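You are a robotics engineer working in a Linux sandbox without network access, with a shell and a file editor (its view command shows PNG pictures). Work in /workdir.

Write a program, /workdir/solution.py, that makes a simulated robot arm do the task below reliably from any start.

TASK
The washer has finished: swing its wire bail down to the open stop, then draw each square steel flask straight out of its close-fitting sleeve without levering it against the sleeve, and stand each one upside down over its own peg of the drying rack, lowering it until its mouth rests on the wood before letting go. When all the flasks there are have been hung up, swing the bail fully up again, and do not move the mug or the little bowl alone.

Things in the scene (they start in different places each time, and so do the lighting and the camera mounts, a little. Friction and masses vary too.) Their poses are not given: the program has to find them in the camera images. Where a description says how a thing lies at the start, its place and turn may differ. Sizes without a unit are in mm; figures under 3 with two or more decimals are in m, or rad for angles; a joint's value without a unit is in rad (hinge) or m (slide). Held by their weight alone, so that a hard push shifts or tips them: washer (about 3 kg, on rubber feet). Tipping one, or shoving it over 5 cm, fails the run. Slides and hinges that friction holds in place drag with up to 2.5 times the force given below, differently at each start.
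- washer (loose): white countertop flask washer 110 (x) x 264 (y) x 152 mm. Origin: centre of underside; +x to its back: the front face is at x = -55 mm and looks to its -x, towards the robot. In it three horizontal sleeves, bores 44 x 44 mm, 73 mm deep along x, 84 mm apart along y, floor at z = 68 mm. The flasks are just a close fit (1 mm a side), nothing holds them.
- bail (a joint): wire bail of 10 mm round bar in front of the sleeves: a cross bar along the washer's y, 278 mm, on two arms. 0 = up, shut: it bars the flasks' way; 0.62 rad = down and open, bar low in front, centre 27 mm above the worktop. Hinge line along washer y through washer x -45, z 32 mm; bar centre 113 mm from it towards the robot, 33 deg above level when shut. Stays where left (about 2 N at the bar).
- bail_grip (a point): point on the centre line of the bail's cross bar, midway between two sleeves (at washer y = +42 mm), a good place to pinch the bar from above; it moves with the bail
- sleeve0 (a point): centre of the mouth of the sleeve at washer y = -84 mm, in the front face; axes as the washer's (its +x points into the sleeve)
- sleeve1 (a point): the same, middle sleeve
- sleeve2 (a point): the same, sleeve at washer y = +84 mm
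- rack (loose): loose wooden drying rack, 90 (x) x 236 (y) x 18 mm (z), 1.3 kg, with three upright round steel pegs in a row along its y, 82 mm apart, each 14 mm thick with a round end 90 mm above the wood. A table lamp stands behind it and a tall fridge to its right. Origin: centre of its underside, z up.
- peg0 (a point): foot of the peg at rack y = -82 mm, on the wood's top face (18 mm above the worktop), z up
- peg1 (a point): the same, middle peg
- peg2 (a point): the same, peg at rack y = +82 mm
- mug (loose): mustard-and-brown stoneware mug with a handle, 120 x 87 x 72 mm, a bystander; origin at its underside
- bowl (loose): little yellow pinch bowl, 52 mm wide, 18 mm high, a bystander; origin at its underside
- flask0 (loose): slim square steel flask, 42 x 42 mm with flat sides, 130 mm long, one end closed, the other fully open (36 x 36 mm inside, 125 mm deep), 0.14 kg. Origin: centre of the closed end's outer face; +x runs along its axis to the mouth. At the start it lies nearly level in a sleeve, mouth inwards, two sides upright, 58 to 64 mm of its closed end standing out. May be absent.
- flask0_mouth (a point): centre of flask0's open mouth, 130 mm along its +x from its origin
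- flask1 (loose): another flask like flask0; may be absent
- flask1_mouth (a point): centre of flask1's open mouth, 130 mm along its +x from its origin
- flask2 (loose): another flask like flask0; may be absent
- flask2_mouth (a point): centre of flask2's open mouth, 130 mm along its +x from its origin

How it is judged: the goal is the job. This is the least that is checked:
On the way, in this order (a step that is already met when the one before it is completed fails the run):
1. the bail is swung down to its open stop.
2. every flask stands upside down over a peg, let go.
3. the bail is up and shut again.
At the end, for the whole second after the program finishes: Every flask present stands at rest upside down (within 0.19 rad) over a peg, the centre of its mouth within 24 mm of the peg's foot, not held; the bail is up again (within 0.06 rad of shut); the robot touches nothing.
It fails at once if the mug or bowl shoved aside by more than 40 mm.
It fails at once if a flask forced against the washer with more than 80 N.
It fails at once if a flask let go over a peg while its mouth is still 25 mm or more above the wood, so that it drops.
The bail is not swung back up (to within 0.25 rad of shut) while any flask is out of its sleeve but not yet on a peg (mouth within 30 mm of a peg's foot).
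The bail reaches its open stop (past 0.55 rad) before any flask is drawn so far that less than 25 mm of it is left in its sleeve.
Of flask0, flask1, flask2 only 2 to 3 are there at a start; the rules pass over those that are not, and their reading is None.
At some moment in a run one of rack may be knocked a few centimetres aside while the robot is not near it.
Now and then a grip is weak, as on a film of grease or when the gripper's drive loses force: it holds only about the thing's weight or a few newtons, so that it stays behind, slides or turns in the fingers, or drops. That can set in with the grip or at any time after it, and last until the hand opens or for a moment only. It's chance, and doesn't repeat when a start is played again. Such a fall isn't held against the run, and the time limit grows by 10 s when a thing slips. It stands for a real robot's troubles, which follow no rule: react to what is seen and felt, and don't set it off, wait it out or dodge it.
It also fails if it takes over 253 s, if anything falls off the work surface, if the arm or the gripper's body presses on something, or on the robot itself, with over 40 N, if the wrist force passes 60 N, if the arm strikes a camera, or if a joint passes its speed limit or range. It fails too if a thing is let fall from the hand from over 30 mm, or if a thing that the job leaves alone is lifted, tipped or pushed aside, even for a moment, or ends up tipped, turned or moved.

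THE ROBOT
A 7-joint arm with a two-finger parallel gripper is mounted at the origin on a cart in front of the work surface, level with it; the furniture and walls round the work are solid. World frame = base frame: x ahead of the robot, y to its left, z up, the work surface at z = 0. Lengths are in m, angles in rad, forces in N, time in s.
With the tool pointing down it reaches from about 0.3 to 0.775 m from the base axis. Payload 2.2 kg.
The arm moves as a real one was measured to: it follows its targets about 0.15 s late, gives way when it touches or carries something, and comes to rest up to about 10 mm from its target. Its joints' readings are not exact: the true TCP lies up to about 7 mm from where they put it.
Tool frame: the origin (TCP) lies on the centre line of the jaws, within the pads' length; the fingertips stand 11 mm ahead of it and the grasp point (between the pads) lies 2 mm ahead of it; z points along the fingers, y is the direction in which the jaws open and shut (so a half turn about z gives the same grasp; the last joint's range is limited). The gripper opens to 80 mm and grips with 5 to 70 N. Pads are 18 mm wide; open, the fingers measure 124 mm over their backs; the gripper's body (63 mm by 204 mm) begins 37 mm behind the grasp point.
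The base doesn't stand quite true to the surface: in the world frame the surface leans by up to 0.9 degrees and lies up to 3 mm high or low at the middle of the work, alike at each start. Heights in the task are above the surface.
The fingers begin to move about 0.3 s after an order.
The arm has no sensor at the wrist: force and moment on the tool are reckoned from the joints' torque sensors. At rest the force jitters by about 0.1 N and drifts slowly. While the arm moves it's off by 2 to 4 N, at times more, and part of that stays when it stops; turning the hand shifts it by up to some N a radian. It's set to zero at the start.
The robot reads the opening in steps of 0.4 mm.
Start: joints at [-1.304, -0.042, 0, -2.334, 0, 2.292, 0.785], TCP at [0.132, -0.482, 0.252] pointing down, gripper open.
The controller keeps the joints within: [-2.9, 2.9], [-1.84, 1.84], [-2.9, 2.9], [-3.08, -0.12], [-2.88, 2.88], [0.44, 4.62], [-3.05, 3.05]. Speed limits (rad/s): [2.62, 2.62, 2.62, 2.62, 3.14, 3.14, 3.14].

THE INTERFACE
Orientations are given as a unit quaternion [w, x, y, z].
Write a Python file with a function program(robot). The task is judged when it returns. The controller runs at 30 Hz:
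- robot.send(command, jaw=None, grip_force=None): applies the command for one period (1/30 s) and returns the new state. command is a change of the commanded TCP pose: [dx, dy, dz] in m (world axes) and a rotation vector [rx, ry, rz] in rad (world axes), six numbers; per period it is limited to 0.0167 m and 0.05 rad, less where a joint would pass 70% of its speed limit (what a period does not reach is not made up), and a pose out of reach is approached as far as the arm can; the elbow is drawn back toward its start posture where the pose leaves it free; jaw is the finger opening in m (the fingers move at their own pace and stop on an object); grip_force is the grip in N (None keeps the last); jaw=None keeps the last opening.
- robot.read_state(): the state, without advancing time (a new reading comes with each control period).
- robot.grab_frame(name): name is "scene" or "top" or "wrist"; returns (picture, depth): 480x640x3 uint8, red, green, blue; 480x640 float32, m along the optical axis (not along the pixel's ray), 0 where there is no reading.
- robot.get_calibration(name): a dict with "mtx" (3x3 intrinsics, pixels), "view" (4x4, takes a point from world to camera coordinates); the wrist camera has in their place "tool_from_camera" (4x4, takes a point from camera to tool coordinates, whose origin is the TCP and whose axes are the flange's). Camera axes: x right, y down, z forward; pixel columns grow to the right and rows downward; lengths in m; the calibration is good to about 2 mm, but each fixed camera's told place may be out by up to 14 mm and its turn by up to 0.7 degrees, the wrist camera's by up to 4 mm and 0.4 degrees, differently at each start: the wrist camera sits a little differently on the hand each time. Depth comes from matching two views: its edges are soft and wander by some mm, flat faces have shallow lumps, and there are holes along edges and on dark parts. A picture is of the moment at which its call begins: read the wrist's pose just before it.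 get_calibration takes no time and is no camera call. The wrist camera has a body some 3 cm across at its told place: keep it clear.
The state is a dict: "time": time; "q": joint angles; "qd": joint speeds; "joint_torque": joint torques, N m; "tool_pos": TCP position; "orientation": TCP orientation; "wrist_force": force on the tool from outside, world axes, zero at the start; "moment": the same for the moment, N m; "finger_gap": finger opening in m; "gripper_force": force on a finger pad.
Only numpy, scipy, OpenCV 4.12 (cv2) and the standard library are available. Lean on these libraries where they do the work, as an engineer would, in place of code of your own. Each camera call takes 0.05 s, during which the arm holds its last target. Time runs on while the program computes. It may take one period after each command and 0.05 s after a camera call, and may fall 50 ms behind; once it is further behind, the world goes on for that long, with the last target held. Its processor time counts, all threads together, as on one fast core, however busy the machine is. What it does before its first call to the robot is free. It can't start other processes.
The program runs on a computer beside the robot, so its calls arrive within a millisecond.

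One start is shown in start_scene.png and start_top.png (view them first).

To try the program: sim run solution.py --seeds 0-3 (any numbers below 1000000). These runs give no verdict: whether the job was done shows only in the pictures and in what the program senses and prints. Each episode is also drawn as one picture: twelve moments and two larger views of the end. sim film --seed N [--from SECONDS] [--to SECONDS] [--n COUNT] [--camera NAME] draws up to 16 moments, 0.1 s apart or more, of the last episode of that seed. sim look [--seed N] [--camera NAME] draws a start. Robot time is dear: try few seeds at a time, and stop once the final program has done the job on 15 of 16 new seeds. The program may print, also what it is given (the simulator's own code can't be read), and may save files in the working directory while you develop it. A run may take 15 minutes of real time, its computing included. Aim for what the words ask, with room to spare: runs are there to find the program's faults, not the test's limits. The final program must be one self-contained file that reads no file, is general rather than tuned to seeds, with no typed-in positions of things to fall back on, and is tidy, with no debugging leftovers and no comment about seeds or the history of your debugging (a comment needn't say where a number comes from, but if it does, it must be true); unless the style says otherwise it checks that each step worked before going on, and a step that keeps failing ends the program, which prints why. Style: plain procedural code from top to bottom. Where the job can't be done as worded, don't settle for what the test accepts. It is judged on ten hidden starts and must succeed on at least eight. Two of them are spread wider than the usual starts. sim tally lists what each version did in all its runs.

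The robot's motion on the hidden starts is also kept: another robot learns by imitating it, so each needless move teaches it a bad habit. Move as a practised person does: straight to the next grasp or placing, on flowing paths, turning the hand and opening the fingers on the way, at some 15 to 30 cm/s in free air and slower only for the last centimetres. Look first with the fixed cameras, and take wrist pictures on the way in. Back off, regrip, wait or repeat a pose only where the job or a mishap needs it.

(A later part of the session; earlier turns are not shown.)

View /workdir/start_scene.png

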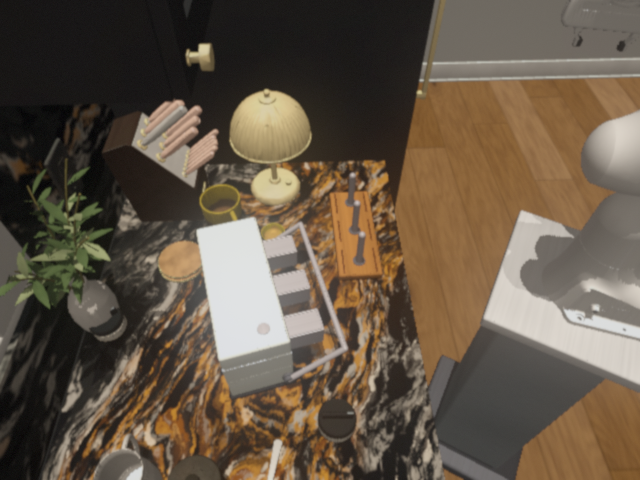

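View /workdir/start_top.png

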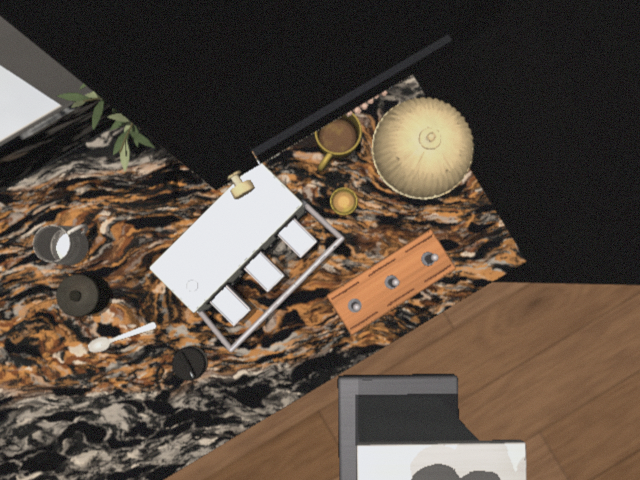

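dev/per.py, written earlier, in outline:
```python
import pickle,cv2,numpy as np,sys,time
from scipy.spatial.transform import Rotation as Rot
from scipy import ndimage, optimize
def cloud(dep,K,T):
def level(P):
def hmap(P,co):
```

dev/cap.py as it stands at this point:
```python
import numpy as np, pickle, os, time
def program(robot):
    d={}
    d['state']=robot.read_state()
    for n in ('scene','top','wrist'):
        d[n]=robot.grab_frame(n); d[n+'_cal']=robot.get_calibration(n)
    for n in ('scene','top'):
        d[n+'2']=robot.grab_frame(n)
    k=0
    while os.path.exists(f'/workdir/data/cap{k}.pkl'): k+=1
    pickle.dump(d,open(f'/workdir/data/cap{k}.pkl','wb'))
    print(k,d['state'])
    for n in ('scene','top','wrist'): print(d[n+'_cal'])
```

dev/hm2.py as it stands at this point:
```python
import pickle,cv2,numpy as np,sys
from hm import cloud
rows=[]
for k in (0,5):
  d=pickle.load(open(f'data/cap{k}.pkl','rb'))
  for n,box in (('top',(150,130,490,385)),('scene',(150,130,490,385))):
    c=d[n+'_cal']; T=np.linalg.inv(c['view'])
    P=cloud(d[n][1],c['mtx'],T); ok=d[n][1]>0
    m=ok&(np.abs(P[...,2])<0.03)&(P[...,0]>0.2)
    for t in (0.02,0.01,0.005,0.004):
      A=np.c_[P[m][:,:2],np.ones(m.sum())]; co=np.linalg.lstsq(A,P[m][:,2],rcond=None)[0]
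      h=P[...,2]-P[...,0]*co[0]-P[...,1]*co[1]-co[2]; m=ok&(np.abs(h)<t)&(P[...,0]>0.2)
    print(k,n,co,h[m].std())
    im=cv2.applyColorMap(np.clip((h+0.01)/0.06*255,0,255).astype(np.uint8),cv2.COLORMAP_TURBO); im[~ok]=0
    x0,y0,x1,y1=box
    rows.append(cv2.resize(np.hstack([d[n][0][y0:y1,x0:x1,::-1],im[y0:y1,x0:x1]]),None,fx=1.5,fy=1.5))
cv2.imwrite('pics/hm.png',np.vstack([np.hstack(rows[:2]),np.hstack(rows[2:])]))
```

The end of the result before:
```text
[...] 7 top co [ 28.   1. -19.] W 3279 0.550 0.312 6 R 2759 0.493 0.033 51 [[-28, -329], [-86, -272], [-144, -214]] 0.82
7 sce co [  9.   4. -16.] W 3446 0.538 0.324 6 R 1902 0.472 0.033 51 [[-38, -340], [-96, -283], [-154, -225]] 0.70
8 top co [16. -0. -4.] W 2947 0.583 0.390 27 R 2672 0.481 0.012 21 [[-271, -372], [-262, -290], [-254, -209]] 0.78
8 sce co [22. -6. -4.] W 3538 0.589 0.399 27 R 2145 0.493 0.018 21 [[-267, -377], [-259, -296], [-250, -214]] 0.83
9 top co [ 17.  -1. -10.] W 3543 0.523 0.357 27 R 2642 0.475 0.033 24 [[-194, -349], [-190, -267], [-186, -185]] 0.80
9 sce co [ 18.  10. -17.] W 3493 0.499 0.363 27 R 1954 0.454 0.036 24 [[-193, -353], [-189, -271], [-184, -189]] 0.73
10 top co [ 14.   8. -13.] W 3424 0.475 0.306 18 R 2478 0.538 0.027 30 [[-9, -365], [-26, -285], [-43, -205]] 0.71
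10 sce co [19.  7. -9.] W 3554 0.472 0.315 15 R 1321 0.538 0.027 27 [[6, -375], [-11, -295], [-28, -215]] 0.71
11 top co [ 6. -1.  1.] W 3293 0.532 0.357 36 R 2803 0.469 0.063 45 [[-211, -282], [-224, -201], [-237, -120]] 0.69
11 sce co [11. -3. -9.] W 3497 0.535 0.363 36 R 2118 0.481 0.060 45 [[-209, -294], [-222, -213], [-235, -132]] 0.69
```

```bash
cd /workdir; cat > dev/kin.py <<'E'
import numpy as np
from scipy.spatial.transform import Rotation as Rot
DH=[(0,.333,0),(0,0,-1),(0,.316,1),(.0825,0,1),(-.0825,.384,-1),(0,0,1),(.088,0,1)]
def fk(q,L=0.107+0.1034):
    q=np.atleast_2d(q); T=np.tile(np.eye(4),(len(q),1,1)); out=[]
    for i,(a,d,s) in enumerate(DH):
        c_,s_=np.cos(q[:,i]),np.sin(q[:,i]); ca=1-abs(s)
        A=np.zeros((len(q),4,4)); A[:,0,0]=c_;A[:,0,1]=-s_;A[:,0,3]=a
        A[:,1,0]=s_*ca;A[:,1,1]=c_*ca;A[:,1,2]=-s;A[:,1,3]=-d*s
        A[:,2,0]=s_*s;A[:,2,1]=c_*s;A[:,2,2]=ca;A[:,2,3]=d*ca;A[:,3,3]=1
        T=T@A; out.append(T)
    E=np.eye(4);E[:3,:3]=Rot.from_euler('z',-np.pi/4).as_matrix();E[2,3]=L
    out.append(T@E); return np.stack(out,1)
if __name__=='__main__':
    import pickle
    for k in range(3):
        s=pickle.load(open(f'data/cap{k}.pkl','rb'))['state']
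        T=fk(s['q'])[0,-1]; print(T[:3,3]-s['tool_pos'],(Rot.from_matrix(T[:3,:3])*Rot.from_quat(s['orientation'],scalar_first=True).inv()).as_rotvec())
E
python3 dev/kin.py
cat > dev/c3.py <<'E'
import pickle,cv2,numpy as np,sys
from per import cloud
from scipy.spatial.transform import Rotation as Rot
d=pickle.load(open('data/cap0.pkl','rb'))
Ps=[]
for n in ('top','scene','wrist'):
    c=d[n+'_cal']
    if n=='wrist':
        T=np.eye(4);T[:3,:3]=Rot.from_quat(d['state']['orientation'],scalar_first=True).as_matrix();T[:3,3]=d['state']['tool_pos'];T=T@c['tool_from_camera']
    else: T=np.linalg.inv(c['view'])
    Ps.append(cloud(d[n][1],c['mtx'],T)[d[n][1]>0])
ims=[]
for z0,z1 in((-.3,-.05),(0.06,.18),(.18,.32),(.32,.46),(.46,.6),(.6,1.)):
    im=np.zeros((500,600,3),np.uint8)
    for x in np.arange(-.2,1.2,.1): cv2.line(im,(0,int((1.1-x)*400)),(600,int((1.1-x)*400)),(50,50,50) if abs(x)>.01 else (150,150,150))
    for y in np.arange(-.7,.8,.1): cv2.line(im,(int((.7-y)*400),0),(int((.7-y)*400),500),(50,50,50) if abs(y)>.01 else (150,150,150))
    for P,col in zip(Ps,((0,0,255),(0,255,0),(255,150,0))):
        Q=P[(P[:,2]>z0)&(P[:,2]<z1)]; i=((1.1-Q[:,0])*400).astype(int);j=((.7-Q[:,1])*400).astype(int);ok=(i>=0)&(i<500)&(j>=0)&(j<600); im[i[ok],j[ok]]=col
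    cv2.putText(im,f'{z0}-{z1}',(10,20),0,.6,(255,255,255)); ims.append(im)
cv2.imwrite('pics/hm.png',np.vstack([np.hstack(ims[:3]),np.hstack(ims[3:])]))
E
python3 dev/c3.py
```

View /workdir/pics/hm.png

```text
[-9.07564750e-07  3.22087421e-06 -2.19999746e-03] [ 4.77175140e-10 -1.69345588e-09  1.15670524e-06]
[-8.70441021e-07  3.16911321e-06 -2.19999755e-03] [ 4.57656424e-10 -1.66624116e-09  1.15670529e-06]
[-9.01092276e-07  3.01969823e-06 -2.19999774e-03] [ 4.73772031e-10 -1.58768242e-09  1.15670539e-06]
```

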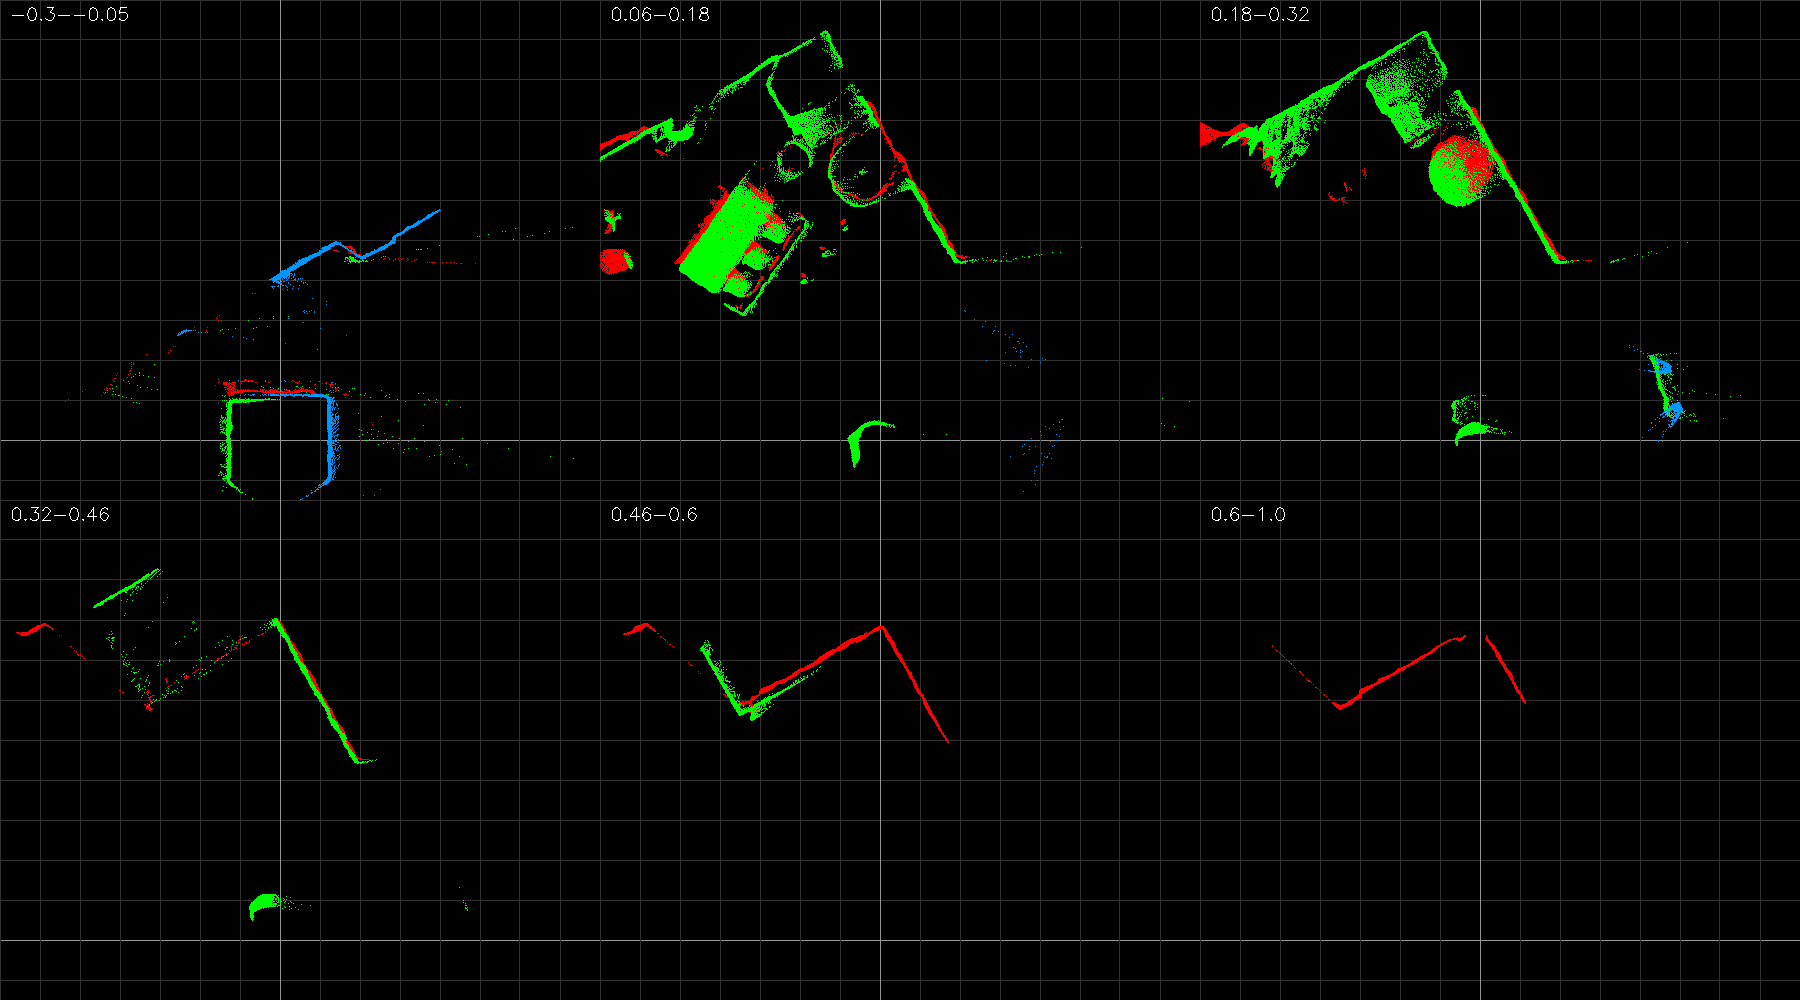

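```bash
cd /workdir; sed -i 's/0.107+0.1034/0.2082/' dev/kin.py; cat > dev/exp1.py <<'E'
import numpy as np, pickle
from scipy.spatial.transform import Rotation as Rot
DOWN=Rot.from_euler('x',np.pi)
def rot(p): return Rot.from_euler('ZYX',[p[3],-p[4],p[5]])*DOWN
def program(robot):
    log=[];pics=[]
    s=robot.read_state()
    e=(Rot.from_quat(s['orientation'],scalar_first=True)*DOWN.inv()).as_euler('ZYX')
    cur=np.r_[s['tool_pos'],e[0],-e[1],e[2]]
    def step(p,jaw=None):
        nonlocal cur
        s=robot.send(np.r_[p[:3]-cur[:3],(rot(p)*rot(cur).inv()).as_rotvec()],jaw=jaw); cur=p
        log.append((p.copy(),s))
    def snap():
        s=robot.read_state(); pics.append((s,robot.grab_frame('wrist'),robot.read_state(),len(log)))
    def move(p,T,jaw=None,hold=20,mid=False):
        a=cur.copy(); p=np.array(p,float); n=int(T*30)
        for i in range(1,n+1):
            u=i/n; step(a+(p-a)*(3*u*u-2*u**3),jaw)
            if mid and i==int(n*.75): snap()
        for i in range(hold): step(p)
        snap()
    W=np.array([.563,.36]); a=np.radians(36)
    def wp(x,y,z,pitch): return [W[0]+x*np.cos(a)-y*np.sin(a),W[1]+x*np.sin(a)+y*np.cos(a),z,a,np.radians(pitch),0]
    move([.33,-.1,.27,-.3,0,0],2,.062,0)
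    move(wp(-.16,.04,.22,15),2.5,mid=True)
    move(wp(-.14,.04,.15,5),1)
    move(wp(-.19,-.084,.19,45),1.8,mid=True)
    move(wp(-.14,-.084,.145,45),1)
    move(wp(-.13,-.084,.145,45),.5)
    move(wp(-.13,-.081,.145,45),.5)
    move(wp(-.22,-.084,.16,45),1.5)
    move([.49,.04,.26,np.radians(140),np.radians(-45),0],3,mid=True)
    move([.49,.04,.2,np.radians(140),np.radians(-45),0],1,0.042)
    move([.47,.04,.22,np.radians(200),np.radians(-45),0],2,0.0)
    move(wp(-.19,0.084,.19,45),3.5,.062)
    pickle.dump((log,pics,robot.get_calibration('wrist')),open('/workdir/data/exp1.pkl','wb'))
E
time sim run dev/exp1.py --seeds 3; ls pics
```

```text
seed 3: ran (29.73 s, 0.05 s of it while the program computed)
  peaks (forces smoothed over 0.04 s; joint_speed as a share of its limit): {'wrist_N': 1.8, 'joint_speed': 0.7}
seed 3 drawn, picture: /workdir/pics/film_13_3.png
1 run
d0.png
film_13_3.png
hm.png
m_scene.png
m_top.png

real	1m11.888s
user	0m0.057s
sys	0m0.005s
```

```bash
cd /workdir; cat > dev/an1.py <<'E'
import pickle,numpy as np,cv2
from exp1 import rot,Rot
np.set_printoptions(precision=2,suppress=True,linewidth=200)
log,pics,cal=pickle.load(open('data/exp1.pkl','rb'))
for i,(p,s) in enumerate(log):
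    if i%10==0 or any(i==k[3]-1 for k in pics):
        e=(Rot.from_quat(s['orientation'],scalar_first=True)*rot(p).inv()).as_rotvec()
        print('%5.2f'%s['time'],'*' if any(i==k[3]-1 for k in pics) else ' ',np.round((s['tool_pos']-p[:3])*1e3,1),np.degrees(e),s['q'],np.round(s['wrist_force'],1),'%.1f'%(s['finger_gap']*1e3))
print([ (round(k[0]['time'],3),round(k[2]['time'],3)) for k in pics])
ims=[]
for s,(rgb,dep),_,_ in pics: ims.append(cv2.resize(rgb[...,::-1],(480,360)))
ims.append(ims[0]*0)
cv2.imwrite('pics/hm.png',np.vstack([np.hstack(ims[i*4:i*4+4]) for i in range(4)]))
E
python3 dev/an1.py
```

View /workdir/pics/hm.png

View /workdir/pics/film_13_3.png

```text
 0.03   [-0.2 -0.3 -0. ] [ 0.    0.   -0.05] [-1.3  -0.04  0.   -2.34 -0.    2.29  0.79] [ 0.1 -0.1 -0. ] 80.5
 0.37   [-10.2 -26.4  -5.6] [ 0.53  0.22 -4.  ] [-1.3  -0.05  0.01 -2.35 -0.    2.29  0.78] [-1.8 -2.  -4. ] 77.0
 0.70   [-13.2 -45.7  -8.2] [ 0.84  1.03 -6.91] [-1.24 -0.16  0.06 -2.47  0.    2.29  0.75] [ 0.5 -2.1 -2. ] 62.2
 1.03   [-14.2 -50.1  -7.7] [ 0.17  1.28 -8.01] [-1.11 -0.34  0.13 -2.64  0.04  2.29  0.69] [-0.7 -2.6 -3.7] 62.2
 1.37   [-12.8 -43.9  -6.1] [-0.43  1.16 -7.53] [-0.91 -0.5   0.21 -2.75  0.11  2.25  0.66] [-1.  -0.3 -1.7] 62.2
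 1.70   [ -8.3 -29.3  -4. ] [-1.02  0.53 -5.3 ] [-0.72 -0.57  0.28 -2.79  0.16  2.22  0.66] [-2.3 -1.  -1.8] 62.2
 2.00 * [-2.2 -9.5 -4.5] [-1.12  0.28 -1.67] [-0.6  -0.58  0.3  -2.78  0.18  2.22  0.66] [-0.6 -1.6 -2.4] 62.2
 2.08   [-0.1 -4.6 -4.1] [-1.14  0.23 -0.79] [-0.58 -0.58  0.3  -2.78  0.18  2.22  0.66] [-0.7 -0.1 -3.7] 62.2
 2.42   [ -1.8 -18.5  -0.6] [-0.73  0.87 -2.33] [-0.55 -0.58  0.29 -2.78  0.18  2.22  0.66] [-1.2 -2.7 -2.9] 62.2
 2.75   [ -5.5 -30.1   2.3] [-0.17  2.84 -3.21] [-0.43 -0.58  0.29 -2.79  0.19  2.23  0.66] [-0.9 -1.8 -2.7] 62.2
 3.08   [ -9.3 -35.9   5.8] [-0.71  2.74 -4.26] [-0.28 -0.57  0.34 -2.81  0.23  2.3   0.68] [-2.1 -1.4 -3.2] 62.2
 3.42   [-14.1 -40.2   6.8] [-1.54  1.75 -4.66] [-0.12 -0.52  0.4  -2.81  0.25  2.43  0.7 ] [-2.7 -2.8 -2.5] 62.2
 3.75   [-14.6 -36.9   7.9] [-0.91  1.3  -4.69] [ 0.   -0.38  0.45 -2.75  0.25  2.55  0.7 ] [-1.7  0.4 -2.1] 62.2
 3.92 * [-14.  -33.8   7.5] [-0.68  1.29 -4.28] [ 0.05 -0.31  0.47 -2.7   0.23  2.61  0.7 ] [-2.  -0.1 -3.1] 62.2
 4.13   [-11.2 -27.1   4.7] [-0.62  1.34 -3.19] [ 0.09 -0.22  0.48 -2.65  0.18  2.66  0.71] [-2.3 -3.  -2.8] 62.2
 4.47   [ -9.1 -16.1   3.6] [-0.61  0.95 -1.53] [ 0.15 -0.11  0.48 -2.57  0.11  2.71  0.72] [-2.9 -1.8 -1.7] 62.2
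 4.80   [-4.3 -4.8 -0.2] [-0.4   0.88  0.19] [ 0.19 -0.06  0.44 -2.54  0.07  2.73  0.73] [-3.6 -0.1 -2.1] 62.2
 5.13   [-4.  -4.7  0.2] [-0.4   0.83  0.4 ] [ 0.24 -0.06  0.39 -2.54  0.07  2.73  0.73] [-2.8 -0.6 -2.4] 62.2
 5.27 * [-3.9 -4.7  0.4] [-0.38  0.81  0.43] [ 0.25 -0.06  0.38 -2.54  0.06  2.73  0.73] [-2.9  0.2 -3.3] 62.2
 5.52   [-5.7 -5.9  7.5] [ 0.19 -0.02  0.45] [ 0.28 -0.06  0.35 -2.54  0.06  2.73  0.73] [-1.9 -0.3 -3.1] 62.2
 5.85   [-10.3  -8.7  19.2] [ 1.59 -1.99  0.49] [ 0.31  0.    0.31 -2.51  0.01  2.73  0.77] [-3.  -2.3 -2.4] 62.2
 6.18   [-7.1 -5.9 11.7] [ 2.14 -1.86  0.46] [ 0.35  0.13  0.27 -2.44 -0.05  2.71  0.81] [-1.2 -1.  -1.8] 62.2
 6.52   [-1.7 -1.8 -0.8] [ 1.32 -0.4   0.41] [ 0.39  0.19  0.23 -2.39 -0.06  2.68  0.82] [-2.5 -0.9 -1. ] 62.2
 6.85   [-1.2 -1.6 -0.7] [ 1.05 -0.49  0.49] [ 0.41  0.2   0.21 -2.39 -0.06  2.68  0.82] [-3.4 -0.5  0. ] 62.2
 6.98 * [-1.  -1.9 -0.8] [ 0.96 -0.53  0.49] [ 0.42  0.2   0.2  -2.39 -0.06  2.68  0.82] [-3.3 -0.6 -0.1] 62.2
 7.23   [-1.7  2.2 -2.3] [0.02 0.5  0.49] [ 0.43  0.2   0.18 -2.39 -0.06  2.68  0.82] [-2.4 -1.5 -0.6] 62.2
 7.57   [  0.7  13.3 -10. ] [-3.17  4.35 -0.45] [ 0.44  0.19  0.15 -2.41 -0.06  2.74  0.81] [-0.5 -2.3 -2.2] 62.2
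 7.90   [  0.3  17.7 -12.4] [-3.77  5.77 -0.62] [ 0.41  0.13  0.14 -2.54  0.06  2.97  0.66] [-2.2 -2.4 -2.5] 62.2
 8.23   [ -5.1  25.8 -11.9] [-3.99  7.48 -0.57] [ 0.12  0.11  0.48 -2.61  0.67  3.17  0.08] [-1.7 -0.7 -3.2] 62.2
 8.37 * [-10.5  27.6 -11.9] [-5.45  8.45 -0.39] [-0.09  0.11  0.71 -2.6   0.94  3.21 -0.18] [-2.3 -1.3 -2.1] 62.2
 8.62   [-16.5  31.  -16.3] [-8.02  9.48  0.52] [-0.46  0.18  1.1  -2.59  1.17  3.31 -0.47] [-2.1  0.2 -3.5] 62.2
 8.95   [ -4.8  21.7 -17.5] [-6.66  7.87  0.77] [-0.79  0.4   1.37 -2.63  0.96  3.49 -0.45] [-0.6 -0.9 -2.9] 62.2
 9.28   [ -4.9  30.5 -15. ] [-4.09  7.49  1.41] [-0.83  0.43  1.38 -2.66  0.8   3.5  -0.31] [-3.1 -1.4 -2.6] 62.2
 9.55 * [ -4.7  30.7 -14.5] [-3.66  7.19  1.21] [-0.83  0.42  1.37 -2.68  0.69  3.5  -0.21] [-2.5 -1.4 -2.2] 62.2
 9.67   [ -5.1  29.8 -13.6] [-3.63  7.02  1.09] [-0.83  0.41  1.36 -2.69  0.65  3.5  -0.17] [-2.2 -1.  -2.6] 62.2
10.00   [-16.8  18.3  -6.3] [-4.05  7.27  1.06] [-0.77  0.39  1.27 -2.69  0.55  3.5  -0.08] [-1.6 -1.2 -1.2] 62.2
10.33   [-20.   16.2  -0.8] [-5.25  7.4   1.06] [-0.53  0.4   1.03 -2.63  0.48  3.5  -0.01] [-4.  -2.3 -2.1] 62.2
10.67   [-12.3  22.  -10. ] [-5.45  7.83  1.21] [-0.35  0.44  0.85 -2.56  0.42  3.5   0.04] [-1.6 -2.4 -3.4] 62.2
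11.00   [ -8.8  24.1 -14.7] [-5.27  7.78  1.13] [-0.3   0.44  0.78 -2.55  0.34  3.51  0.12] [-2.3 -1.6 -1.7] 62.2
11.27 * [ -8.   24.8 -16.9] [-5.06  7.78  1.09] [-0.27  0.44  0.74 -2.55  0.28  3.51  0.17] [-2.7 -1.9 -3.1] 62.2
11.38   [ -8.   24.9 -17.8] [-4.98  7.77  1.07] [-0.26  0.44  0.72 -2.55  0.25  3.51  0.2 ] [-2.5 -1.7 -3. ] 62.2
11.72   [-10.5  22.6 -17.8] [-4.83  7.46  0.95] [-0.22  0.44  0.68 -2.54  0.21  3.51  0.25] [-4.1 -1.8 -3.7] 62.2
12.05   [ -6.5  25.8 -17.8] [-4.77  7.11  0.82] [-0.17  0.44  0.62 -2.53  0.16  3.51  0.3 ] [-2.5 -1.1 -3.3] 62.2
12.38   [ -5.8  25.6 -17.8] [-4.77  7.04  0.78] [-0.15  0.44  0.59 -2.53  0.11  3.51  0.35] [-2.  -1.5 -3. ] 62.2
12.48 * [ -5.6  25.7 -17.7] [-4.76  7.01  0.77] [-0.14  0.43  0.58 -2.53  0.1   3.51  0.36] [-2.4 -1.4 -3.5] 62.2
12.77   [ -4.7  24.9 -17.8] [-4.77  6.99  0.75] [-0.12  0.43  0.55 -2.53  0.07  3.51  0.39] [-2.7 -1.5 -3.4] 62.2
13.10   [ -4.9  26.  -18. ] [-4.78  7.04  0.79] [-0.1   0.43  0.52 -2.53  0.04  3.51  0.42] [-2.6 -0.5 -4.1] 62.2
13.43   [ -4.7  25.9 -17.9] [-4.83  7.01  0.73] [-0.07  0.42  0.49 -2.53  0.01  3.51  0.46] [-2.4 -0.9 -4.4] 62.2
13.70 * [ -4.7  25.9 -17.9] [-4.85  7.01  0.73] [-0.06  0.42  0.48 -2.53 -0.01  3.51  0.48] [-2.2 -0.5 -4.3] 62.2
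13.82   [ -4.3  26.2 -18. ] [-4.86  7.01  0.73] [-0.06  0.42  0.47 -2.53 -0.02  3.51  0.49] [-2.3 -0.5 -4. ] 62.2
14.15   [  5.3  33.5 -20.7] [-4.94  7.16  0.76] [-0.05  0.41  0.45 -2.53 -0.05  3.51  0.51] [-2.7  0.7 -3. ] 62.2
14.48   [  9.4  37.8 -22.6] [-5.37  7.38  0.76] [-0.07  0.36  0.45 -2.6  -0.11  3.53  0.56] [-3.1  1.  -3.4] 62.2
14.82   [  8.9  34.8 -22.9] [-5.58  7.33  0.67] [-0.12  0.3   0.45 -2.69 -0.2   3.56  0.63] [-1.5 -3.  -2.9] 62.2
15.15   [  2.6  30.7 -21.2] [-5.6   7.38  0.7 ] [-0.16  0.25  0.45 -2.76 -0.28  3.59  0.68] [-0.7 -1.9 -1.6] 62.2
15.48   [ -3.6  27.9 -18.7] [-5.57  7.44  0.72] [-0.17  0.22  0.45 -2.79 -0.32  3.59  0.71] [-0.9 -2.1 -3.4] 62.2
15.82   [ -3.3  25.6 -19. ] [-5.56  7.5   0.66] [-0.17  0.22  0.44 -2.79 -0.33  3.59  0.72] [ 1.  -1.9 -1.3] 62.2
15.92 * [ -3.3  25.2 -19.1] [-5.55  7.51  0.65] [-0.17  0.22  0.43 -2.79 -0.34  3.59  0.72] [ 0.4 -1.9 -1.5] 62.2
16.20   [ -5.2  28.2 -20.5] [-4.66  6.19 -0.76] [-0.16  0.22  0.42 -2.79 -0.36  3.59  0.73] [-0.7 -2.2 -1.6] 62.2
16.53   [-10.8  40.2 -19.5] [-1.52  2.8  -3.62] [-0.33  0.2   0.49 -2.73 -0.77  3.48  0.98] [-2.7 -0.8 -4.1] 62.2
16.87   [-26.9  38.3 -42.2] [ -1.42  -0.31 -13.1 ] [-0.89  0.28  1.   -2.67 -1.11  3.18  1.16] [-4.3 -1.2 -2.4] 62.2
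17.20   [-13.7  41.9 -39.1] [  1.88  -3.72 -16.69] [-1.25  0.51  1.41 -2.58 -0.93  2.73  0.72] [-1.2 -0.3 -1.9] 62.2
17.53   [-16.6  48.4 -36.6] [  6.48  -3.41 -16.52] [-1.27  0.56  1.53 -2.48 -0.83  2.41  0.36] [-2.6 -1.5 -4.4] 62.2
17.87   [-20.3  53.6 -38.9] [ 10.32  -1.52 -15.74] [-1.26  0.46  1.57 -2.44 -0.83  2.26  0.09] [-2.3 -1.2 -3.2] 62.2
18.20 * [-16.2  54.7 -33.6] [  9.21  -2.37 -13.23] [-1.34  0.31  1.69 -2.45 -0.99  2.24 -0.05] [-0.7 -3.3 -2.3] 62.2
18.58   [-16.1  44.9 -35.9] [ 6.37 -3.08 -9.53] [-1.49  0.28  1.84 -2.52 -1.29  2.24 -0.06] [-2.4 -1.9 -3.3] 62.2
18.92   [-13.7  40.  -34.2] [ 4.06 -3.83 -5.16] [-1.58  0.32  1.9  -2.56 -1.53  2.23 -0.06] [-1.7 -2.9 -1.5] 62.2
19.25   [-13.   38.1 -30.9] [ 3.41 -5.01 -2.55] [-1.59  0.36  1.91 -2.58 -1.61  2.21 -0.06] [-2.8 -3.4 -1.2] 62.2
19.58   [-13.2  37.5 -30.1] [ 3.44 -5.14 -2.5 ] [-1.59  0.38  1.91 -2.59 -1.62  2.2  -0.06] [-1.9 -4.2 -1.3] 62.2
19.68 * [-13.3  37.4 -30. ] [ 3.43 -5.16 -2.5 ] [-1.59  0.38  1.91 -2.59 -1.62  2.2  -0.06] [-1.7 -3.9 -1.2] 62.2
19.97   [-13.9  37.3 -22.1] [ 3.41 -5.15 -2.42] [-1.59  0.38  1.91 -2.59 -1.63  2.2  -0.06] [-1.4 -1.7 -0.4] 62.2
20.30   [-20.1  34.5 -12.8] [ 3.64 -4.56 -2.92] [-1.53  0.37  1.83 -2.6  -1.65  2.21 -0.02] [-3.4 -1.6 -1.9] 43.0
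20.63   [-25.2  34.4 -26.5] [ 4.08 -3.42 -3.13] [-1.31  0.29  1.59 -2.6  -1.69  2.29  0.07] [-1.8 -3.2 -2.8] 41.8
20.97   [-18.6  36.9 -34.7] [ 3.63 -4.09 -3.08] [-1.12  0.24  1.39 -2.57 -1.7   2.32  0.12] [-0.4 -2.5 -2. ] 41.8
21.30   [-16.   36.2 -37.1] [ 3.39 -4.38 -2.48] [-0.99  0.18  1.26 -2.56 -1.7   2.38  0.14] [-2.  -3.7  0.5] 41.8
21.40 * [-15.4  36.3 -37. ] [ 3.18 -4.58 -2.31] [-0.94  0.16  1.21 -2.56 -1.7   2.4   0.14] [-0.9 -4.5 -0.9] 41.8
21.68   [-13.3  36.5 -36.9] [ 2.95 -4.89 -4.11] [-0.84  0.13  1.11 -2.56 -1.7   2.42  0.15] [-2.1 -3.7 -1.5] 41.8
22.02   [ -9.   37.  -38.1] [ 4.09 -4.25 -8.82] [-0.74  0.08  0.97 -2.57 -1.78  2.53  0.15] [-1.1 -2.2 -2.9] 19.6
22.35   [ -8.4  35.1 -38.7] [  5.04  -3.75 -10.64] [-0.66  0.03  0.83 -2.58 -2.07  2.71  0.24] [-1.6 -4.4 -0.7] 0.4
22.68   [-11.5  32.9 -38.8] [  5.73  -3.02 -10.82] [-0.58  0.01  0.71 -2.55 -2.55  2.86  0.49] [-0.9 -3.4 -1.2] 0.4
23.02   [ -7.3  38.6 -38. ] [  5.8   -2.23 -14.8 ] [-0.21  0.    0.36 -2.52 -2.84  2.91  0.68] [ 1.2 -4.2 -2.8] 0.4
23.35   [ -5.7  46.  -34.6] [  5.84  -2.14 -20.09] [ 0.4  -0.01 -0.24 -2.52 -2.85  2.92  0.68] [ 0.5 -4.1 -2. ] 0.4
23.68   [ -5.2  48.1 -31.1] [  5.88  -2.35 -19.76] [ 0.87 -0.02 -0.71 -2.52 -2.86  2.92  0.67] [-0.5 -2.1 -2.5] 0.4
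24.02   [ -5.3  48.  -31.3] [  5.87  -2.3  -19.73] [ 0.9  -0.02 -0.74 -2.52 -2.86  2.92  0.67] [-1.5 -2.  -0.6] 0.4
24.12 * [ -5.3  48.  -31.3] [  5.87  -2.3  -19.73] [ 0.9  -0.02 -0.74 -2.52 -2.86  2.92  0.67] [-1.2 -1.9 -0.8] 0.4
24.40   [ -4.3  44.7 -31.1] [  5.82  -3.46 -17.54] [ 0.9  -0.02 -0.74 -2.52 -2.85  2.93  0.66] [-1.2 -2.3 -1. ] 0.4
24.73   [ -1.9  45.4 -30. ] [  4.71  -6.45 -13.38] [ 0.88 -0.02 -0.72 -2.53 -2.47  2.94  0.34] [-1.2 -4.5 -3.2] 22.7
25.07   [  5.4  43.5 -27.8] [ 1.57 -9.03 -9.58] [ 0.85 -0.04 -0.63 -2.59 -1.75  2.86 -0.18] [-0.9 -3.2 -0.3] 56.3
25.40   [  3.7  35.2 -25.5] [-4.82 -9.36 -7.29] [ 0.87 -0.05 -0.5  -2.59 -1.06  2.63 -0.46] [-1.7 -3.5 -1.3] 62.2
25.73   [ -0.9  27.8 -19.3] [-10.41  -5.09  -4.92] [ 0.88 -0.01 -0.4  -2.5  -0.51  2.42 -0.53] [-1.8 -2.6 -1.5] 62.2
26.07   [ -0.3  27.7 -23.8] [-13.19   2.87  -1.33] [ 0.87  0.06 -0.34 -2.4  -0.07  2.32 -0.49] [ 0.2 -3.1 -3.5] 62.2
26.40   [ -1.6  29.3 -23.4] [-11.35  12.5    1.13] [ 0.82  0.07 -0.28 -2.4   0.31  2.35 -0.37] [-1.1 -3.2 -1.9] 62.2
26.73   [ -1.1  36.  -30.9] [-4.87 18.08  2.33] [ 0.81  0.07 -0.18 -2.49  0.76  2.58 -0.33] [-2.1 -4.1 -3.6] 62.2
27.07   [ -4.6  38.5 -28. ] [ 3.18 19.34  1.54] [ 0.84  0.07 -0.05 -2.53  1.39  2.85 -0.51] [-1.1 -2.8 -2.4] 62.2
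27.40   [-11.7  35.2 -22.4] [ 9.05 17.82  1.2 ] [ 0.9   0.09 -0.02 -2.46  2.11  2.98 -0.98] [-1.9 -2.3 -2.8] 62.2
27.73   [-10.2  42.  -26.4] [11.84 15.24 -1.95] [ 1.04  0.13 -0.17 -2.39  2.61  3.   -1.39] [-1.1 -2.7 -3.3] 62.2
28.07   [ -8.3  43.4 -25.3] [11.8  14.49 -2.42] [ 1.13  0.14 -0.27 -2.38  2.64  3.   -1.41] [-3.5 -3.8 -2.2] 62.2
28.33 * [ -7.9  43.2 -25.2] [11.52 14.18 -2.33] [ 1.18  0.14 -0.32 -2.38  2.64  3.   -1.41] [-2.4 -3.4 -2.3] 62.2
[(2.0, 2.05), (3.917, 3.967), (5.267, 5.317), (6.983, 7.033), (8.367, 8.417), (9.55, 9.6), (11.267, 11.317), (12.483, 12.533), (13.7, 13.75), (15.917, 15.967), (18.2, 18.25), (19.683, 19.733), (21.4, 21.45), (24.117, 24.167), (28.333, 28.383)]
```

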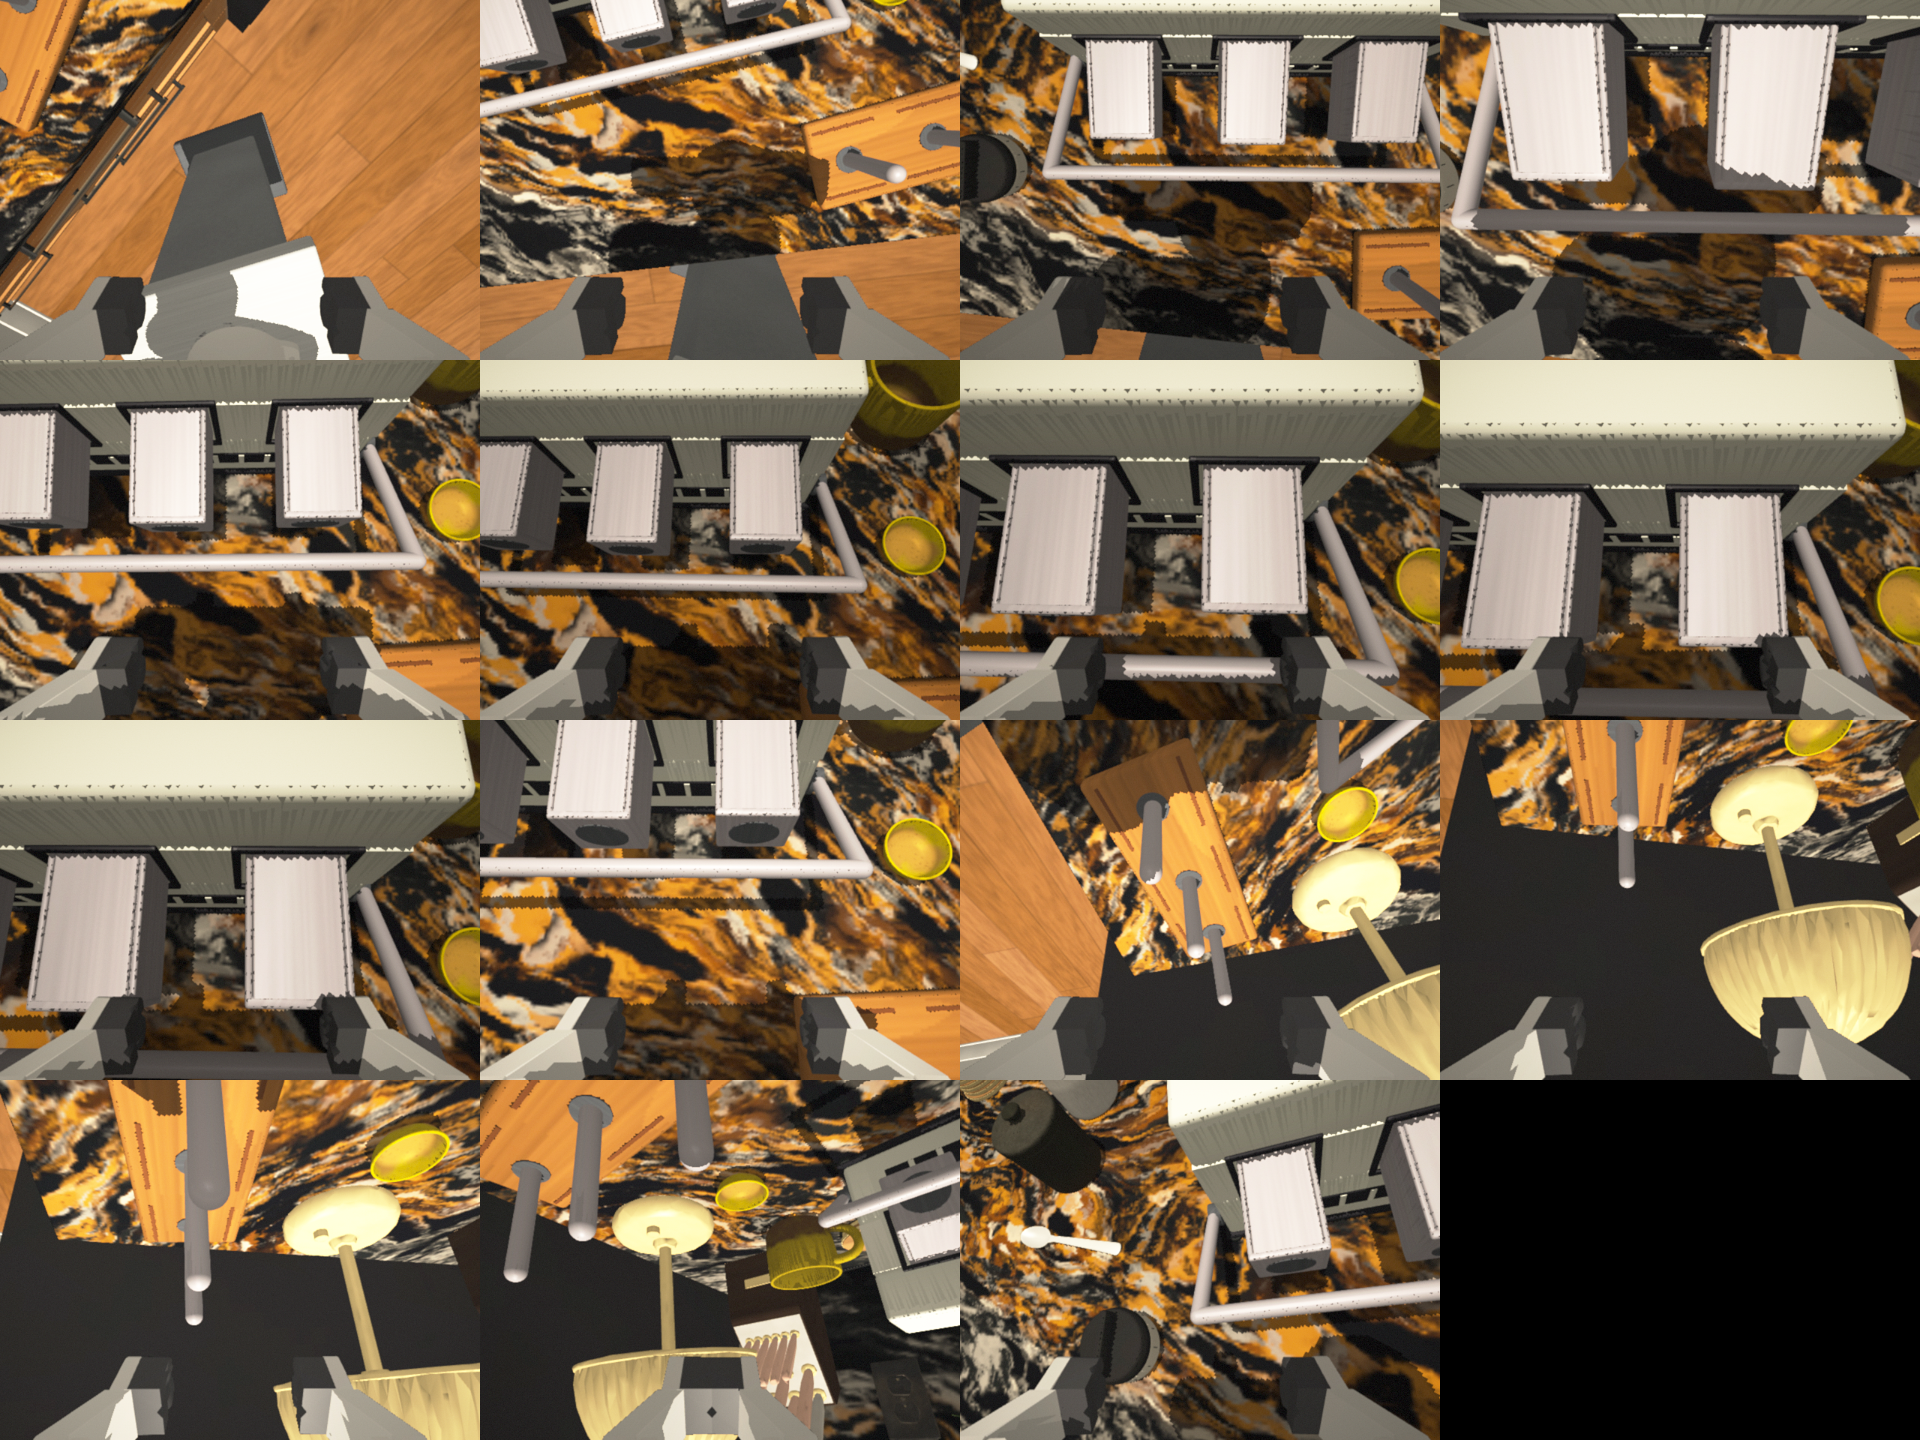

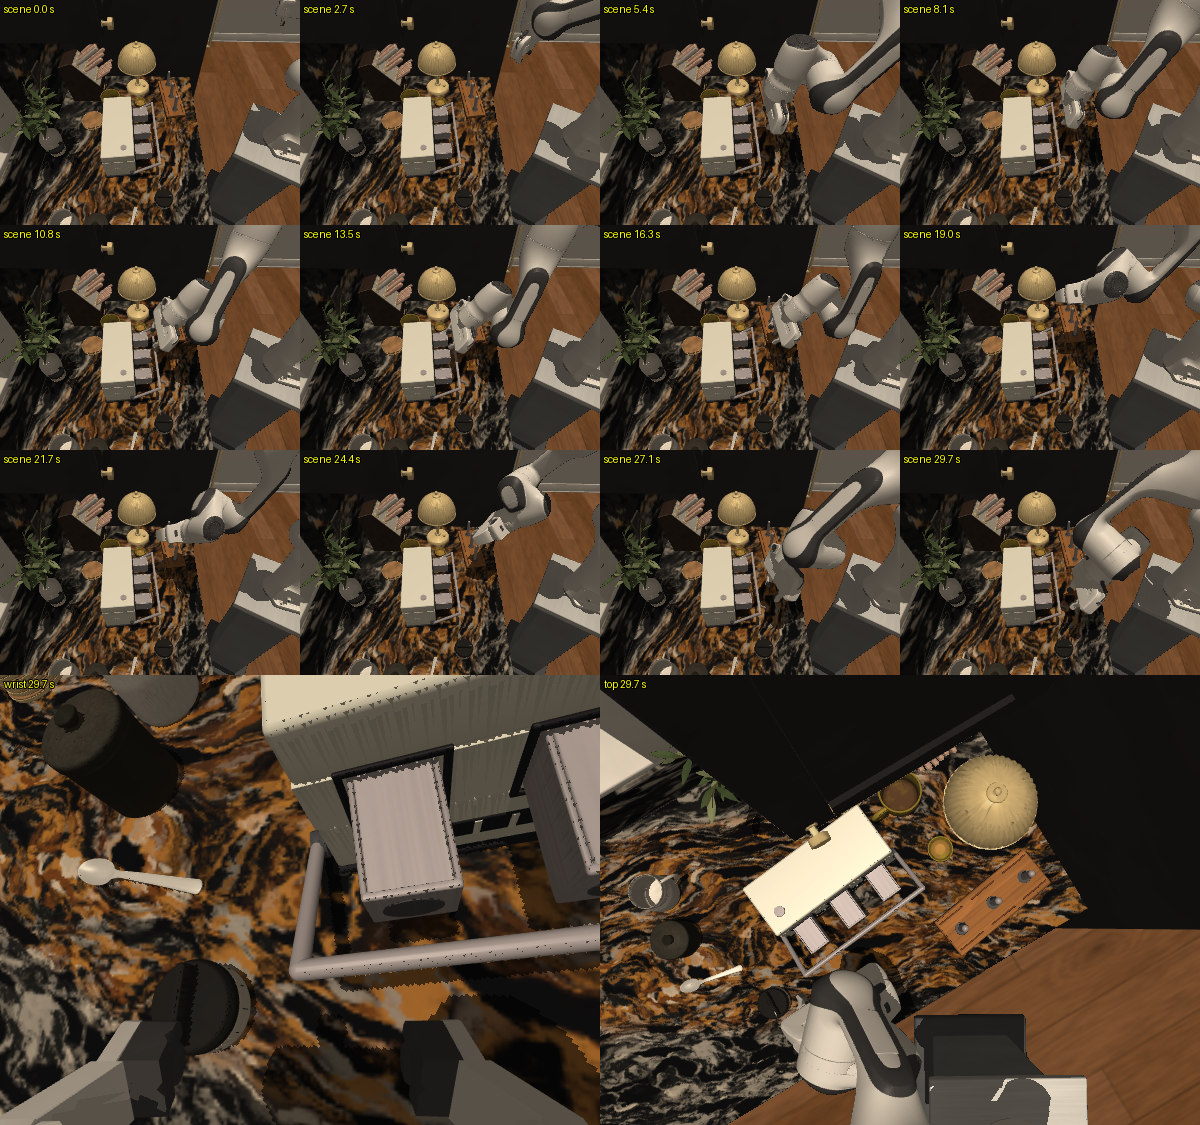

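```bash
cd /workdir; cat > dev/ikfit.py <<'E'
import pickle,numpy as np
from exp1 import rot,Rot
from kin import fk
from scipy.optimize import least_squares
np.set_printoptions(precision=3,suppress=True,linewidth=200)
log,pics,cal=pickle.load(open('data/exp1.pkl','rb'))
P=np.array([p for p,s in log]); Q=np.array([s['q'] for p,s in log]); t=np.array([s['time'] for p,s in log])
Rm=np.array([rot(p).as_matrix() for p in P])
home=np.array([-1.304,-0.042,0,-2.334,0,2.292,0.785]); vm=np.array([2.62]*4+[3.14]*3)*.7/30
lo=np.array([-2.9,-1.84,-2.9,-3.08,-2.88,.44,-3.05]);hi=np.array([2.9,1.84,2.9,-.12,2.88,4.62,3.05])
def jac(F):
    z=F[:7,:3,2];return np.vstack([np.cross(z,F[7,:3,3]-F[:7,:3,3]).T,z.T])
def sim(w,lam,n,its=3):
    q=home.copy();out=[]
    for i in range(n):
        F=fk(q)[0]; j=max(i-1,0)
        pt=F[7,:3,3]+P[i,:3]-P[j,:3]; Rt=Rm[i]@Rm[j].T@F[7,:3,:3]; q1=q.copy()
        for it in range(its):
            if it: F=fk(q1)[0]
            J=jac(F); E=Rt@F[7,:3,:3].T
            e=np.r_[pt-F[7,:3,3],.5*np.array([E[2,1]-E[1,2],E[0,2]-E[2,0],E[1,0]-E[0,1]])]
            Ji=J.T@np.linalg.inv(J@J.T+lam**2*np.eye(6)); dq=Ji@e
            if it==0: dq+=(np.eye(7)-Ji@J)@(w*(home-q1))
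            q1=np.clip(q1+dq,lo,hi)
        d=q1-q; q=q+d/max(1,np.max(abs(d)/vm)); out.append(q)
    return np.array(out)
def res(x,n):
    S=sim(x[:7],x[7],n); return (np.array([np.interp(t[:n]-x[8],t[:n],S[:,j]) for j in range(7)]).T-Q[:n])
if __name__=='__main__':
  x=np.r_[0,.03,.03,.03,.03,.03,.03,.02,.15]
  for n in (215,460,640):
    r=least_squares(lambda x:res(x,n).ravel(),x,x_scale=.01,diff_step=1e-3,max_nfev=12); x=r.x; print(n,np.round(x,4),res(x,n).std(0))
  R=res(x,len(P)); print(R[::25])
E
time python3 dev/ikfit.py
```

```text
215 [-0.001 -0.001  0.018  0.01  -0.009 -0.061  0.059  0.134  0.197] [0.008 0.009 0.012 0.006 0.008 0.015 0.019]
460 [-0.001  0.     0.016 -0.051  0.016 -0.004  0.009  0.018  0.206] [0.014 0.018 0.013 0.011 0.017 0.016 0.022]
640 [-0.001  0.015  0.019  0.049  0.015  0.034  0.004  0.025  0.211] [0.014 0.024 0.014 0.011 0.019 0.02  0.022]
[[ 0.     0.    -0.     0.002  0.    -0.    -0.   ]
 [-0.02  -0.017 -0.025 -0.006  0.013  0.008 -0.037]
 [-0.031 -0.026 -0.022 -0.012  0.016 -0.015 -0.05 ]
 [-0.007 -0.017 -0.014 -0.008  0.016 -0.001 -0.009]
 [-0.018  0.007 -0.022  0.001  0.014  0.005 -0.009]
 [-0.017  0.006  0.006  0.001 -0.006  0.012  0.012]
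 [-0.004  0.011  0.004  0.006 -0.019  0.022  0.024]
 [-0.005  0.004  0.005  0.02  -0.021 -0.018  0.026]
 [ 0.002  0.003 -0.001  0.016 -0.021 -0.03   0.027]
 [-0.002 -0.026  0.012 -0.016  0.007 -0.004 -0.005]
 [-0.019  0.034  0.018  0.034  0.018  0.013 -0.027]
 [-0.008 -0.037  0.009 -0.008 -0.002  0.004  0.025]
 [ 0.     0.009  0.008  0.009  0.017  0.022 -0.007]
 [ 0.005 -0.002  0.006  0.005  0.02   0.024 -0.004]
 [ 0.006 -0.02   0.001 -0.     0.016 -0.002  0.004]
 [ 0.006 -0.023 -0.003 -0.004  0.006 -0.003  0.012]
 [ 0.011 -0.024 -0.009 -0.006 -0.005 -0.002  0.022]
 [-0.015 -0.022  0.016 -0.007 -0.01   0.007  0.023]
 [-0.014 -0.024  0.002 -0.012 -0.03   0.016  0.035]
 [ 0.008 -0.026 -0.008 -0.007  0.018 -0.005  0.012]
 [-0.024  0.05   0.015 -0.007 -0.     0.01  -0.017]
 [ 0.011 -0.055 -0.008  0.01   0.008 -0.023 -0.02 ]
 [ 0.003  0.036  0.005  0.001 -0.018 -0.037 -0.007]
 [ 0.019  0.029 -0.009  0.001 -0.032 -0.041 -0.001]
 [ 0.011 -0.051 -0.     0.027 -0.018  0.013  0.012]
 [-0.011 -0.05   0.013  0.002  0.015  0.025 -0.001]
 [-0.058 -0.041  0.068 -0.006  0.029  0.005 -0.006]
 [-0.534 -0.021  0.573  0.029 -0.03   0.062  0.468]
 [-1.116  0.004  1.202  0.054 -0.021  0.09   0.841]
 [-0.988 -0.01   1.027  0.024  0.006  0.072  0.772]
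 [-0.746  0.022  0.797  0.027 -0.028  0.043  0.767]
 [-0.551 -0.     0.619  0.008 -0.144  0.107  0.926]
 [-0.419  0.102  0.509  0.118 -0.224  0.213  0.912]
 [ 0.052  0.076  0.033  0.128 -0.215  0.16   0.97 ]]

real	3m31.352s
user	3m28.489s
sys	0m0.279s
```

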